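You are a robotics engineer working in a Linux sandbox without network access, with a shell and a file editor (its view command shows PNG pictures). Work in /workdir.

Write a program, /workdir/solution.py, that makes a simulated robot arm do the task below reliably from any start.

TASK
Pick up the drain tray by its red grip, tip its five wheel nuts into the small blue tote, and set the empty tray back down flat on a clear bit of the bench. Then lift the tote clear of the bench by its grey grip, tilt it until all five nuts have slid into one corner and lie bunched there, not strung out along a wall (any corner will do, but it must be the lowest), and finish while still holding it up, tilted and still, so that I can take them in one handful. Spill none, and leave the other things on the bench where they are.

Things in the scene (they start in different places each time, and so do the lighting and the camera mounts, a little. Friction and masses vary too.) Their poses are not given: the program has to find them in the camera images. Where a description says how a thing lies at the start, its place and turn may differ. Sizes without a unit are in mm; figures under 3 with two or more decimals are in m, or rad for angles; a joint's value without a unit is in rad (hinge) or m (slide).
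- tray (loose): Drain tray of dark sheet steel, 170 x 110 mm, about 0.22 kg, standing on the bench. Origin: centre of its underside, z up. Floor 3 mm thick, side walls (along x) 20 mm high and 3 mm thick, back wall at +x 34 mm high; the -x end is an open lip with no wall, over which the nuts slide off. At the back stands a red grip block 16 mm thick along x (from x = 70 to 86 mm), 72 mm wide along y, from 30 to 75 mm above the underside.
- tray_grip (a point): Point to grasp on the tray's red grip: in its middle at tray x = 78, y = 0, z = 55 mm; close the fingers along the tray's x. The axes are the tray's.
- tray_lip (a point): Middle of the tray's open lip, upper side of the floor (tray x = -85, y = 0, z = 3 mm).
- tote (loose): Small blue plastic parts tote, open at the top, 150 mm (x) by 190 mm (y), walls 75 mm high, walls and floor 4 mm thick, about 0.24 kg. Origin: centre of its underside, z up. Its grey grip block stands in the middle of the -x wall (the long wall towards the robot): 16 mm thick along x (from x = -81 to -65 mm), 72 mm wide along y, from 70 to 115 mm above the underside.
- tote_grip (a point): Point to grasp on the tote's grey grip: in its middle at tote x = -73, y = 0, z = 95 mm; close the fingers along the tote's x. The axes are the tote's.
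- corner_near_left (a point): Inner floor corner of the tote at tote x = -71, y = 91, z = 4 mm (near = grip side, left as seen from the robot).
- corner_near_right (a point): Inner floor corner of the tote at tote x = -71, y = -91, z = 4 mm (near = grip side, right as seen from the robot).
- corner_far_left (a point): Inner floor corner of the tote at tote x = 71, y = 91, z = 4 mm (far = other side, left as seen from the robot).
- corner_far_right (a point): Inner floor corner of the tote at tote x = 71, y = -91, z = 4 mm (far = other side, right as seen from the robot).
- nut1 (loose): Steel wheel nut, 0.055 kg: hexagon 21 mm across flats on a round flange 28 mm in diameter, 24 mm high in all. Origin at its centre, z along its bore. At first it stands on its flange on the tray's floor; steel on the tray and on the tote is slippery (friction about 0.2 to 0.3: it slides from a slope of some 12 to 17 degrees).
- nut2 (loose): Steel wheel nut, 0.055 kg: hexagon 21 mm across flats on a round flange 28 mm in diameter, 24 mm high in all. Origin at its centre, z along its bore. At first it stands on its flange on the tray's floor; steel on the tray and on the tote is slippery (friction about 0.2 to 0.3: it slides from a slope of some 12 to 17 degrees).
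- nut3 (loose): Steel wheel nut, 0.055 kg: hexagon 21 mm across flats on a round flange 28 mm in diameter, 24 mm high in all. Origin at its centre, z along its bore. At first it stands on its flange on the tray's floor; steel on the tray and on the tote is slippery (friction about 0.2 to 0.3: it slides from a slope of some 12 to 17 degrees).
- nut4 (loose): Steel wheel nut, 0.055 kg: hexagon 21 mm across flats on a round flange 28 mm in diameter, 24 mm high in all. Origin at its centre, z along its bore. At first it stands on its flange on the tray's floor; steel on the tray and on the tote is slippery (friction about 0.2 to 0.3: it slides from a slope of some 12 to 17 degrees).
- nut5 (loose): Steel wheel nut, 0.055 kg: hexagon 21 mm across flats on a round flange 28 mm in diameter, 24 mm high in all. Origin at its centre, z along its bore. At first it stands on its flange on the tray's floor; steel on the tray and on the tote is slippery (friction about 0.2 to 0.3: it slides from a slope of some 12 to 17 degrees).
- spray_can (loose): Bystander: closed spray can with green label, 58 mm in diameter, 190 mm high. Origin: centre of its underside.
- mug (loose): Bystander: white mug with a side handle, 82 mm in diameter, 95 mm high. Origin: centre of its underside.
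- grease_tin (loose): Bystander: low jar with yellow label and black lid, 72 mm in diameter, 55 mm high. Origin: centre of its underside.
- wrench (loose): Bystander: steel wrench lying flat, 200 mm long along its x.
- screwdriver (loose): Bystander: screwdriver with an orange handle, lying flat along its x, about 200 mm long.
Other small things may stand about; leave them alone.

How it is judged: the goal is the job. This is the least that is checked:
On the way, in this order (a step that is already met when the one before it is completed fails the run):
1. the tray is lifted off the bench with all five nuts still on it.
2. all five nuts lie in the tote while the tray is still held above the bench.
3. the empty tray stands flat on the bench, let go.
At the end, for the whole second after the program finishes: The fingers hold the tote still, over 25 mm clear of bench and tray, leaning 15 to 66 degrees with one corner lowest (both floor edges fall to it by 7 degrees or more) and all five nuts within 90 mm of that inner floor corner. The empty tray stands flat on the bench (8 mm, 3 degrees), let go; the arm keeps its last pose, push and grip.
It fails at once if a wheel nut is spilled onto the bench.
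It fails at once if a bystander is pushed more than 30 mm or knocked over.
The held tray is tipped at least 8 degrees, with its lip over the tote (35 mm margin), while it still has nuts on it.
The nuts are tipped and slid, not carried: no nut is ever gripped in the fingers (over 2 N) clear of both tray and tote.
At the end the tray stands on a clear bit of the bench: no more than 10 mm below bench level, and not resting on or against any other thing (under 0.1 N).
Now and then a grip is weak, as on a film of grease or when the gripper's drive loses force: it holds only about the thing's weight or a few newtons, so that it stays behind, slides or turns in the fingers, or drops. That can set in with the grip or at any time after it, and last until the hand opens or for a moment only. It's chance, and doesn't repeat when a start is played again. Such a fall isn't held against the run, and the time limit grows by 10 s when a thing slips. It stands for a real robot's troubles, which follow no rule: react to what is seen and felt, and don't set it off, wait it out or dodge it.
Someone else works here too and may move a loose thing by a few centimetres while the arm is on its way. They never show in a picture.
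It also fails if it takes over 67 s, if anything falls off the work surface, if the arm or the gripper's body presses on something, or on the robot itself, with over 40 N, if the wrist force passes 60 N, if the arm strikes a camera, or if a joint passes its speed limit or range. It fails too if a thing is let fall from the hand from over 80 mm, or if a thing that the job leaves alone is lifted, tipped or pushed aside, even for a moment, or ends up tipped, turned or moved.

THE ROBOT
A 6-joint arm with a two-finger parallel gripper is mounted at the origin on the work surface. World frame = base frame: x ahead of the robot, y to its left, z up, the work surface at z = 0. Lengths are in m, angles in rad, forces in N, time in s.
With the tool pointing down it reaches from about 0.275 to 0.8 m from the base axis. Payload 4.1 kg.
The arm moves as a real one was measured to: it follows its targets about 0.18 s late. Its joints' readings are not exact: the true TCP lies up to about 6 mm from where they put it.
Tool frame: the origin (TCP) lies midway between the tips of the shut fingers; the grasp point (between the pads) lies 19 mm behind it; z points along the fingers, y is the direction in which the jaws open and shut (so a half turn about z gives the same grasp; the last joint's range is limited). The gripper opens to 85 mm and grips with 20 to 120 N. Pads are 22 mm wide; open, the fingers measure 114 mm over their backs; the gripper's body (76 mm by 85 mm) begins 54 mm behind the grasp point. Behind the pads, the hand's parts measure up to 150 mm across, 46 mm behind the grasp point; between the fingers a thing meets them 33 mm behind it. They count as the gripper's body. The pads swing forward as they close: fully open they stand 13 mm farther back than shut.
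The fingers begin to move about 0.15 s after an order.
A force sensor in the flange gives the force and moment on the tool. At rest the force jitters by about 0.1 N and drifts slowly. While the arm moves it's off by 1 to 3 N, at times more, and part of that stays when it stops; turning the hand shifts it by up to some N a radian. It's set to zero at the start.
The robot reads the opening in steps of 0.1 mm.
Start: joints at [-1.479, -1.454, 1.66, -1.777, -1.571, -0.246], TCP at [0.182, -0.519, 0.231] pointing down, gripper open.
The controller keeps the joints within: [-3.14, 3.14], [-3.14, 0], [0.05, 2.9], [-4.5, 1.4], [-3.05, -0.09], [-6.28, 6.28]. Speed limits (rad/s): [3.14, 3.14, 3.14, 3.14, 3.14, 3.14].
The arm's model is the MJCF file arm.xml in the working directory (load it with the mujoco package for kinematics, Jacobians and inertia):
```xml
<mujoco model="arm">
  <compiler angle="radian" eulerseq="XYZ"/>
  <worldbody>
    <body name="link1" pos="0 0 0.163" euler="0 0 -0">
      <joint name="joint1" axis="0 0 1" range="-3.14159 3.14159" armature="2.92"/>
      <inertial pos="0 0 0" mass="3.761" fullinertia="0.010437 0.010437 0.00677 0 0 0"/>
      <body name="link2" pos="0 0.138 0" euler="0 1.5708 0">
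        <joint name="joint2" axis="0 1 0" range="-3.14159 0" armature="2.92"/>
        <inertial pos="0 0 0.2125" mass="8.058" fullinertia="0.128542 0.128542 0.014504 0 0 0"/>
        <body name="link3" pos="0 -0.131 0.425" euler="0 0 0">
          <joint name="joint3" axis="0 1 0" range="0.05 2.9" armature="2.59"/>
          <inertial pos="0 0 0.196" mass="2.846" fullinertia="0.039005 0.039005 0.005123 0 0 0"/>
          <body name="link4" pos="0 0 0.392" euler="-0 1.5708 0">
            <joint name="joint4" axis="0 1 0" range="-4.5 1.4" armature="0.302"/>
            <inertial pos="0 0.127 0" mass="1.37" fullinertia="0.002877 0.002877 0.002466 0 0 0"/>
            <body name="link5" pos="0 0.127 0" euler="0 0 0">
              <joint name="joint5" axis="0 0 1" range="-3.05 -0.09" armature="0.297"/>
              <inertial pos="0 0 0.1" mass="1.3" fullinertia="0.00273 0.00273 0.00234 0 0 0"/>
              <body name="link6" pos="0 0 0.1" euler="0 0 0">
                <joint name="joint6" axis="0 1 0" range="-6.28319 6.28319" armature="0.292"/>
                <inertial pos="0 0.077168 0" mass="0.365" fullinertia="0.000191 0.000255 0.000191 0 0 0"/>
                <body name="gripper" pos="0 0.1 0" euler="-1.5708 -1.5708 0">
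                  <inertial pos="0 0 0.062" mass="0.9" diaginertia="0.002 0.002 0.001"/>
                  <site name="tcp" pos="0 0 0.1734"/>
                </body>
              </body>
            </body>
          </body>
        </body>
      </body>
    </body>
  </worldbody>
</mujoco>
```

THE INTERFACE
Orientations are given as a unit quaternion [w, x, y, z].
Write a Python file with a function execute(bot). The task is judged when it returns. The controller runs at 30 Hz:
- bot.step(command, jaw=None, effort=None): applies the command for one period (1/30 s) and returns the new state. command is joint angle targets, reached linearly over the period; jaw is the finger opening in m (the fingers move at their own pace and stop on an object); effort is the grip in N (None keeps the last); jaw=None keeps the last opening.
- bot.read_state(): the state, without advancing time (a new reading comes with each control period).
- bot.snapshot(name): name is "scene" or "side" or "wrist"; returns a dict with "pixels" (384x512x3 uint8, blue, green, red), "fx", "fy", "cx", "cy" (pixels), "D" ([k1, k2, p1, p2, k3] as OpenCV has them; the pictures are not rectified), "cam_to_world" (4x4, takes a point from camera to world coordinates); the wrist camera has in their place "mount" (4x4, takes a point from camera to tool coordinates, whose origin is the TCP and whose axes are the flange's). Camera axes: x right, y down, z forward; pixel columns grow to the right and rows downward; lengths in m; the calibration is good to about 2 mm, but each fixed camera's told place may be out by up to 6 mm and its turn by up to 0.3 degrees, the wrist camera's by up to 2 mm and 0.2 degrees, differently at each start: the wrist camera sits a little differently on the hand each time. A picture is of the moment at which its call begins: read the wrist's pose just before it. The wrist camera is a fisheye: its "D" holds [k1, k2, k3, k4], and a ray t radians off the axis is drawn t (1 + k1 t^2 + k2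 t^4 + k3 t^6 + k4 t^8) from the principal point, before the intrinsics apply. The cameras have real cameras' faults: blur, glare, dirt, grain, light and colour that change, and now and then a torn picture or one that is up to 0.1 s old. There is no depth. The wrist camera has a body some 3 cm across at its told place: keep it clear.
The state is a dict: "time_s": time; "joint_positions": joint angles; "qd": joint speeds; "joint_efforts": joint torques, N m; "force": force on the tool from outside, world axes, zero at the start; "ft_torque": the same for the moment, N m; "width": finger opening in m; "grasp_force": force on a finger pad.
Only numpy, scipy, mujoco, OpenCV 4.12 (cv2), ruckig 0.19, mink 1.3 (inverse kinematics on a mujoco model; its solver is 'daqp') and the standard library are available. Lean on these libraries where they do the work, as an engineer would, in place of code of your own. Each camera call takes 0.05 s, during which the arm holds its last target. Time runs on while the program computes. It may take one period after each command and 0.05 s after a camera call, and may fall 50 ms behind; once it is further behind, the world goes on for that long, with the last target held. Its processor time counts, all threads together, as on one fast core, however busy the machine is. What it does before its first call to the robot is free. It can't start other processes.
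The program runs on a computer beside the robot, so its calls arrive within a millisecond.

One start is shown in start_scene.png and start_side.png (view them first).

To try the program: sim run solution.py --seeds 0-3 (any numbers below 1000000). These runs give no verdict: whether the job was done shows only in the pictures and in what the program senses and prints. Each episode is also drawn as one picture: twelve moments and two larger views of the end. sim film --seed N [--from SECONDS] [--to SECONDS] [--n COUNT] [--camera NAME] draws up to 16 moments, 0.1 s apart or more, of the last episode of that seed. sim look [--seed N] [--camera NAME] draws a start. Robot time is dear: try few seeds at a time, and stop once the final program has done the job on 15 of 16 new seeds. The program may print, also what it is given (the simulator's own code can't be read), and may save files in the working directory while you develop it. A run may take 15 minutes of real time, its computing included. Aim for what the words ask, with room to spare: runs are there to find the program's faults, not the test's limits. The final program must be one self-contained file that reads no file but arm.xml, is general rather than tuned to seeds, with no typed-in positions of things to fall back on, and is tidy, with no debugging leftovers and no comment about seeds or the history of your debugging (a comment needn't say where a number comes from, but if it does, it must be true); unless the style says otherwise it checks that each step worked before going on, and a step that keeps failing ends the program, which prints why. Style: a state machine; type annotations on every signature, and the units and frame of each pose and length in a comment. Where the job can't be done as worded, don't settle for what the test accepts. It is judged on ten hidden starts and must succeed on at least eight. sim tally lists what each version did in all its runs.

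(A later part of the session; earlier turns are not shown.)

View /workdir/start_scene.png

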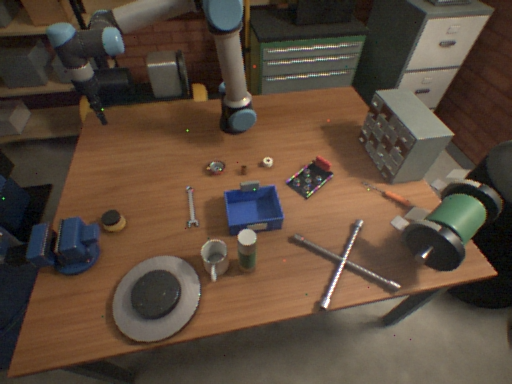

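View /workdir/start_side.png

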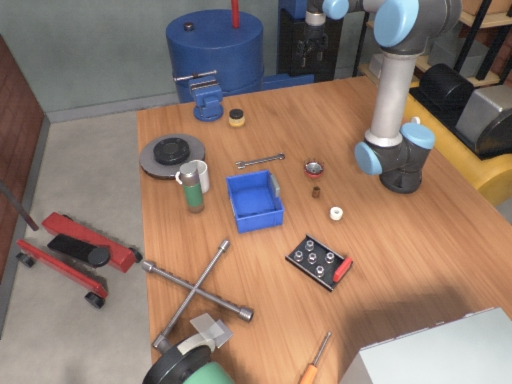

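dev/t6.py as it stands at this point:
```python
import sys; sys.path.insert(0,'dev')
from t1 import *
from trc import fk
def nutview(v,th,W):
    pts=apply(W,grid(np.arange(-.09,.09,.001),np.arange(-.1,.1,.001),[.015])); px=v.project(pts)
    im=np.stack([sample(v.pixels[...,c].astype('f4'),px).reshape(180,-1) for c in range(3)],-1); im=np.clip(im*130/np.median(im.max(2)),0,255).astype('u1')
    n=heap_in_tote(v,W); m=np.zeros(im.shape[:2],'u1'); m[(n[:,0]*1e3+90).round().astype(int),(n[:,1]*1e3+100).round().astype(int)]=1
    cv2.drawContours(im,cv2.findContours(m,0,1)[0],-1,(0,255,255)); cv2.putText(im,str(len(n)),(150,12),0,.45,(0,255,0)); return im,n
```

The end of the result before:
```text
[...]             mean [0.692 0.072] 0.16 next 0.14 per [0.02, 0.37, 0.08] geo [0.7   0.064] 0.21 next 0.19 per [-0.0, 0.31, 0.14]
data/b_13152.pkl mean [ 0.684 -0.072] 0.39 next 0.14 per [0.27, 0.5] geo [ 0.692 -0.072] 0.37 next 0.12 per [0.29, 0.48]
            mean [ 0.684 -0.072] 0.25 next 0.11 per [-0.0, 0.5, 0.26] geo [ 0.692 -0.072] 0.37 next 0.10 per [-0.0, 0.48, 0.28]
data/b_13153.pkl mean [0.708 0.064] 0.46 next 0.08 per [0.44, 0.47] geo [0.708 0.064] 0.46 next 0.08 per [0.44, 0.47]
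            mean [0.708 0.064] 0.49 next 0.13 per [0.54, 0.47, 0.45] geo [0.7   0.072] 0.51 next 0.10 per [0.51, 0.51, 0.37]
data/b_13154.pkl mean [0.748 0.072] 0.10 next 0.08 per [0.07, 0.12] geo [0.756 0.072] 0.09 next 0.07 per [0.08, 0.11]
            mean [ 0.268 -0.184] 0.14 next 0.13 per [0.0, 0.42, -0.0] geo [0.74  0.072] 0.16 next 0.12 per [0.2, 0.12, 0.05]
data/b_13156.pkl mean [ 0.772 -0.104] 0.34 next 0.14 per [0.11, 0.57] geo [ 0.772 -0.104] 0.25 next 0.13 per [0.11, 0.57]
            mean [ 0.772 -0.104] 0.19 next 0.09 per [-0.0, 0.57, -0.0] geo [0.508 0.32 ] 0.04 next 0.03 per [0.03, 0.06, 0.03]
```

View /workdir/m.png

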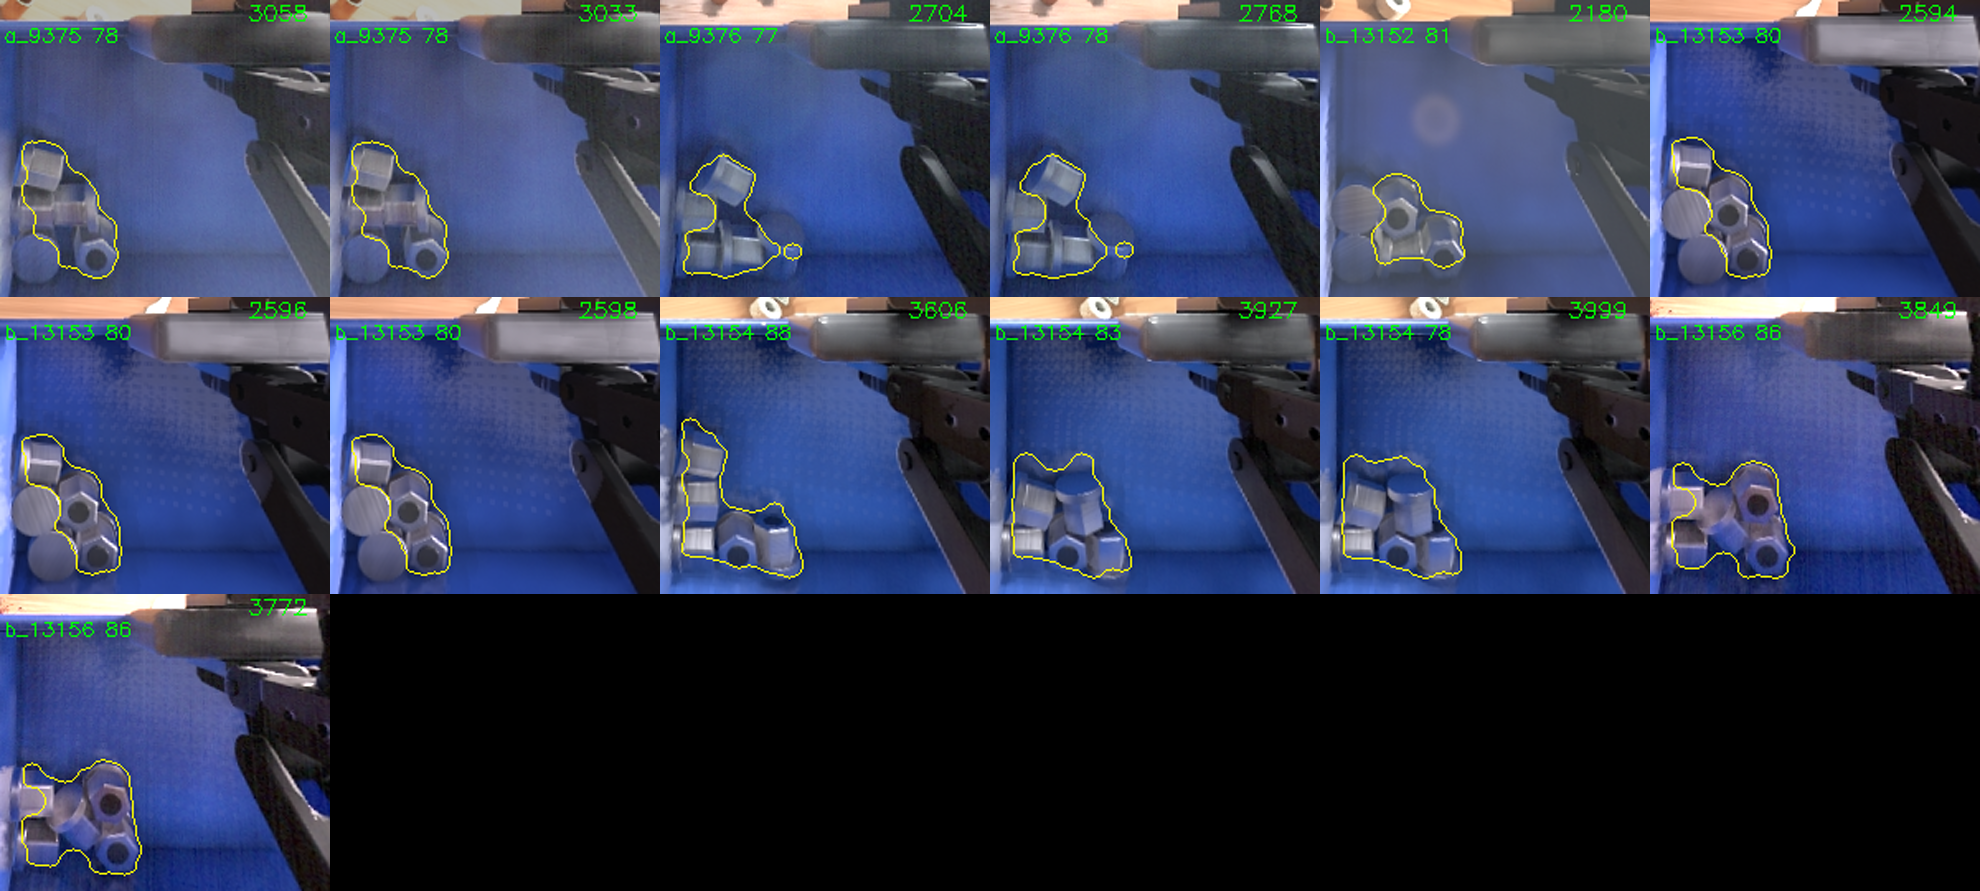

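```bash
cd /workdir; cat > dev/t10.py <<'E'
import sys; sys.path.insert(0,'dev')
from t6 import *
cans=[(.68,.066),(.696,.064),(.688,-.072),(.706,.064),(.752,.07),(.772,-.104)]
rows=[]
for f,c in zip(sorted(glob.glob('data/[ab]_*')),cans):
    st,sh=pickle.load(open(f,'rb')); r=[]
    for i in (0,1):
        v=View(sh[i],fk(sh[i]['st']['joint_positions']),.085); u=v.project(np.array([[*c,.075]]))[0].astype(int); cr=lambda p:cv2.resize(p[u[1]-35:u[1]+35,u[0]-35:u[0]+35],None,fx=3.4,fy=3.4)
        cm=lambda x:cv2.applyColorMap(np.clip(x*255,0,255).astype('u1'),cv2.COLORMAP_TURBO)
        r+=[cr(v.pixels),cm(cr(.5-v.redder)),cm(cr(v.yellower+.5)),cm(cr(v.colour['green']))]
        print(f,i,np.round(v.wood,2),[cv2.blur(p,(5,5))[u[1],u[0]].round(2) for p in (v.redder,v.yellower,v.light)])
    rows.append(np.hstack(r))
cv2.imwrite('m.png',np.vstack(rows))
E
python dev/t10.py
```

View /workdir/m.png

```text
data/a_9375.pkl 0 [0.24 0.24 5.02] [np.float32(-0.02), np.float32(0.16), np.float32(4.33)]
data/a_9375.pkl 1 [0.29 0.27 5.11] [np.float32(-0.29), np.float32(0.21), np.float32(4.75)]
data/a_9376.pkl 0 [0.22 0.16 4.71] [np.float32(-0.04), np.float32(0.19), np.float32(4.06)]
data/a_9376.pkl 1 [0.15 0.22 5.35] [np.float32(-0.18), np.float32(0.19), np.float32(4.91)]
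data/b_13152.pkl 0 [0.29 0.38 4.77] [np.float32(-0.11), np.float32(0.34), np.float32(4.05)]
data/b_13152.pkl 1 [0.28 0.27 5.13] [np.float32(-0.26), np.float32(0.15), np.float32(4.86)]
data/b_13153.pkl 0 [0.28 0.3  4.92] [np.float32(-0.2), np.float32(0.26), np.float32(4.37)]
data/b_13153.pkl 1 [0.33 0.33 5.05] [np.float32(-0.27), np.float32(0.28), np.float32(4.9)]
data/b_13154.pkl 0 [0.25 0.22 4.64] [np.float32(-0.0), np.float32(0.31), np.float32(3.68)]
data/b_13154.pkl 1 [0.34 0.32 5.02] [np.float32(0.01), np.float32(0.35), np.float32(4.26)]
data/b_13156.pkl 0 [0.25 0.25 4.74] [np.float32(0.0), np.float32(0.47), np.float32(3.89)]
data/b_13156.pkl 1 [0.07 0.17 5.44] [np.float32(-0.32), np.float32(0.2), np.float32(5.26)]
```

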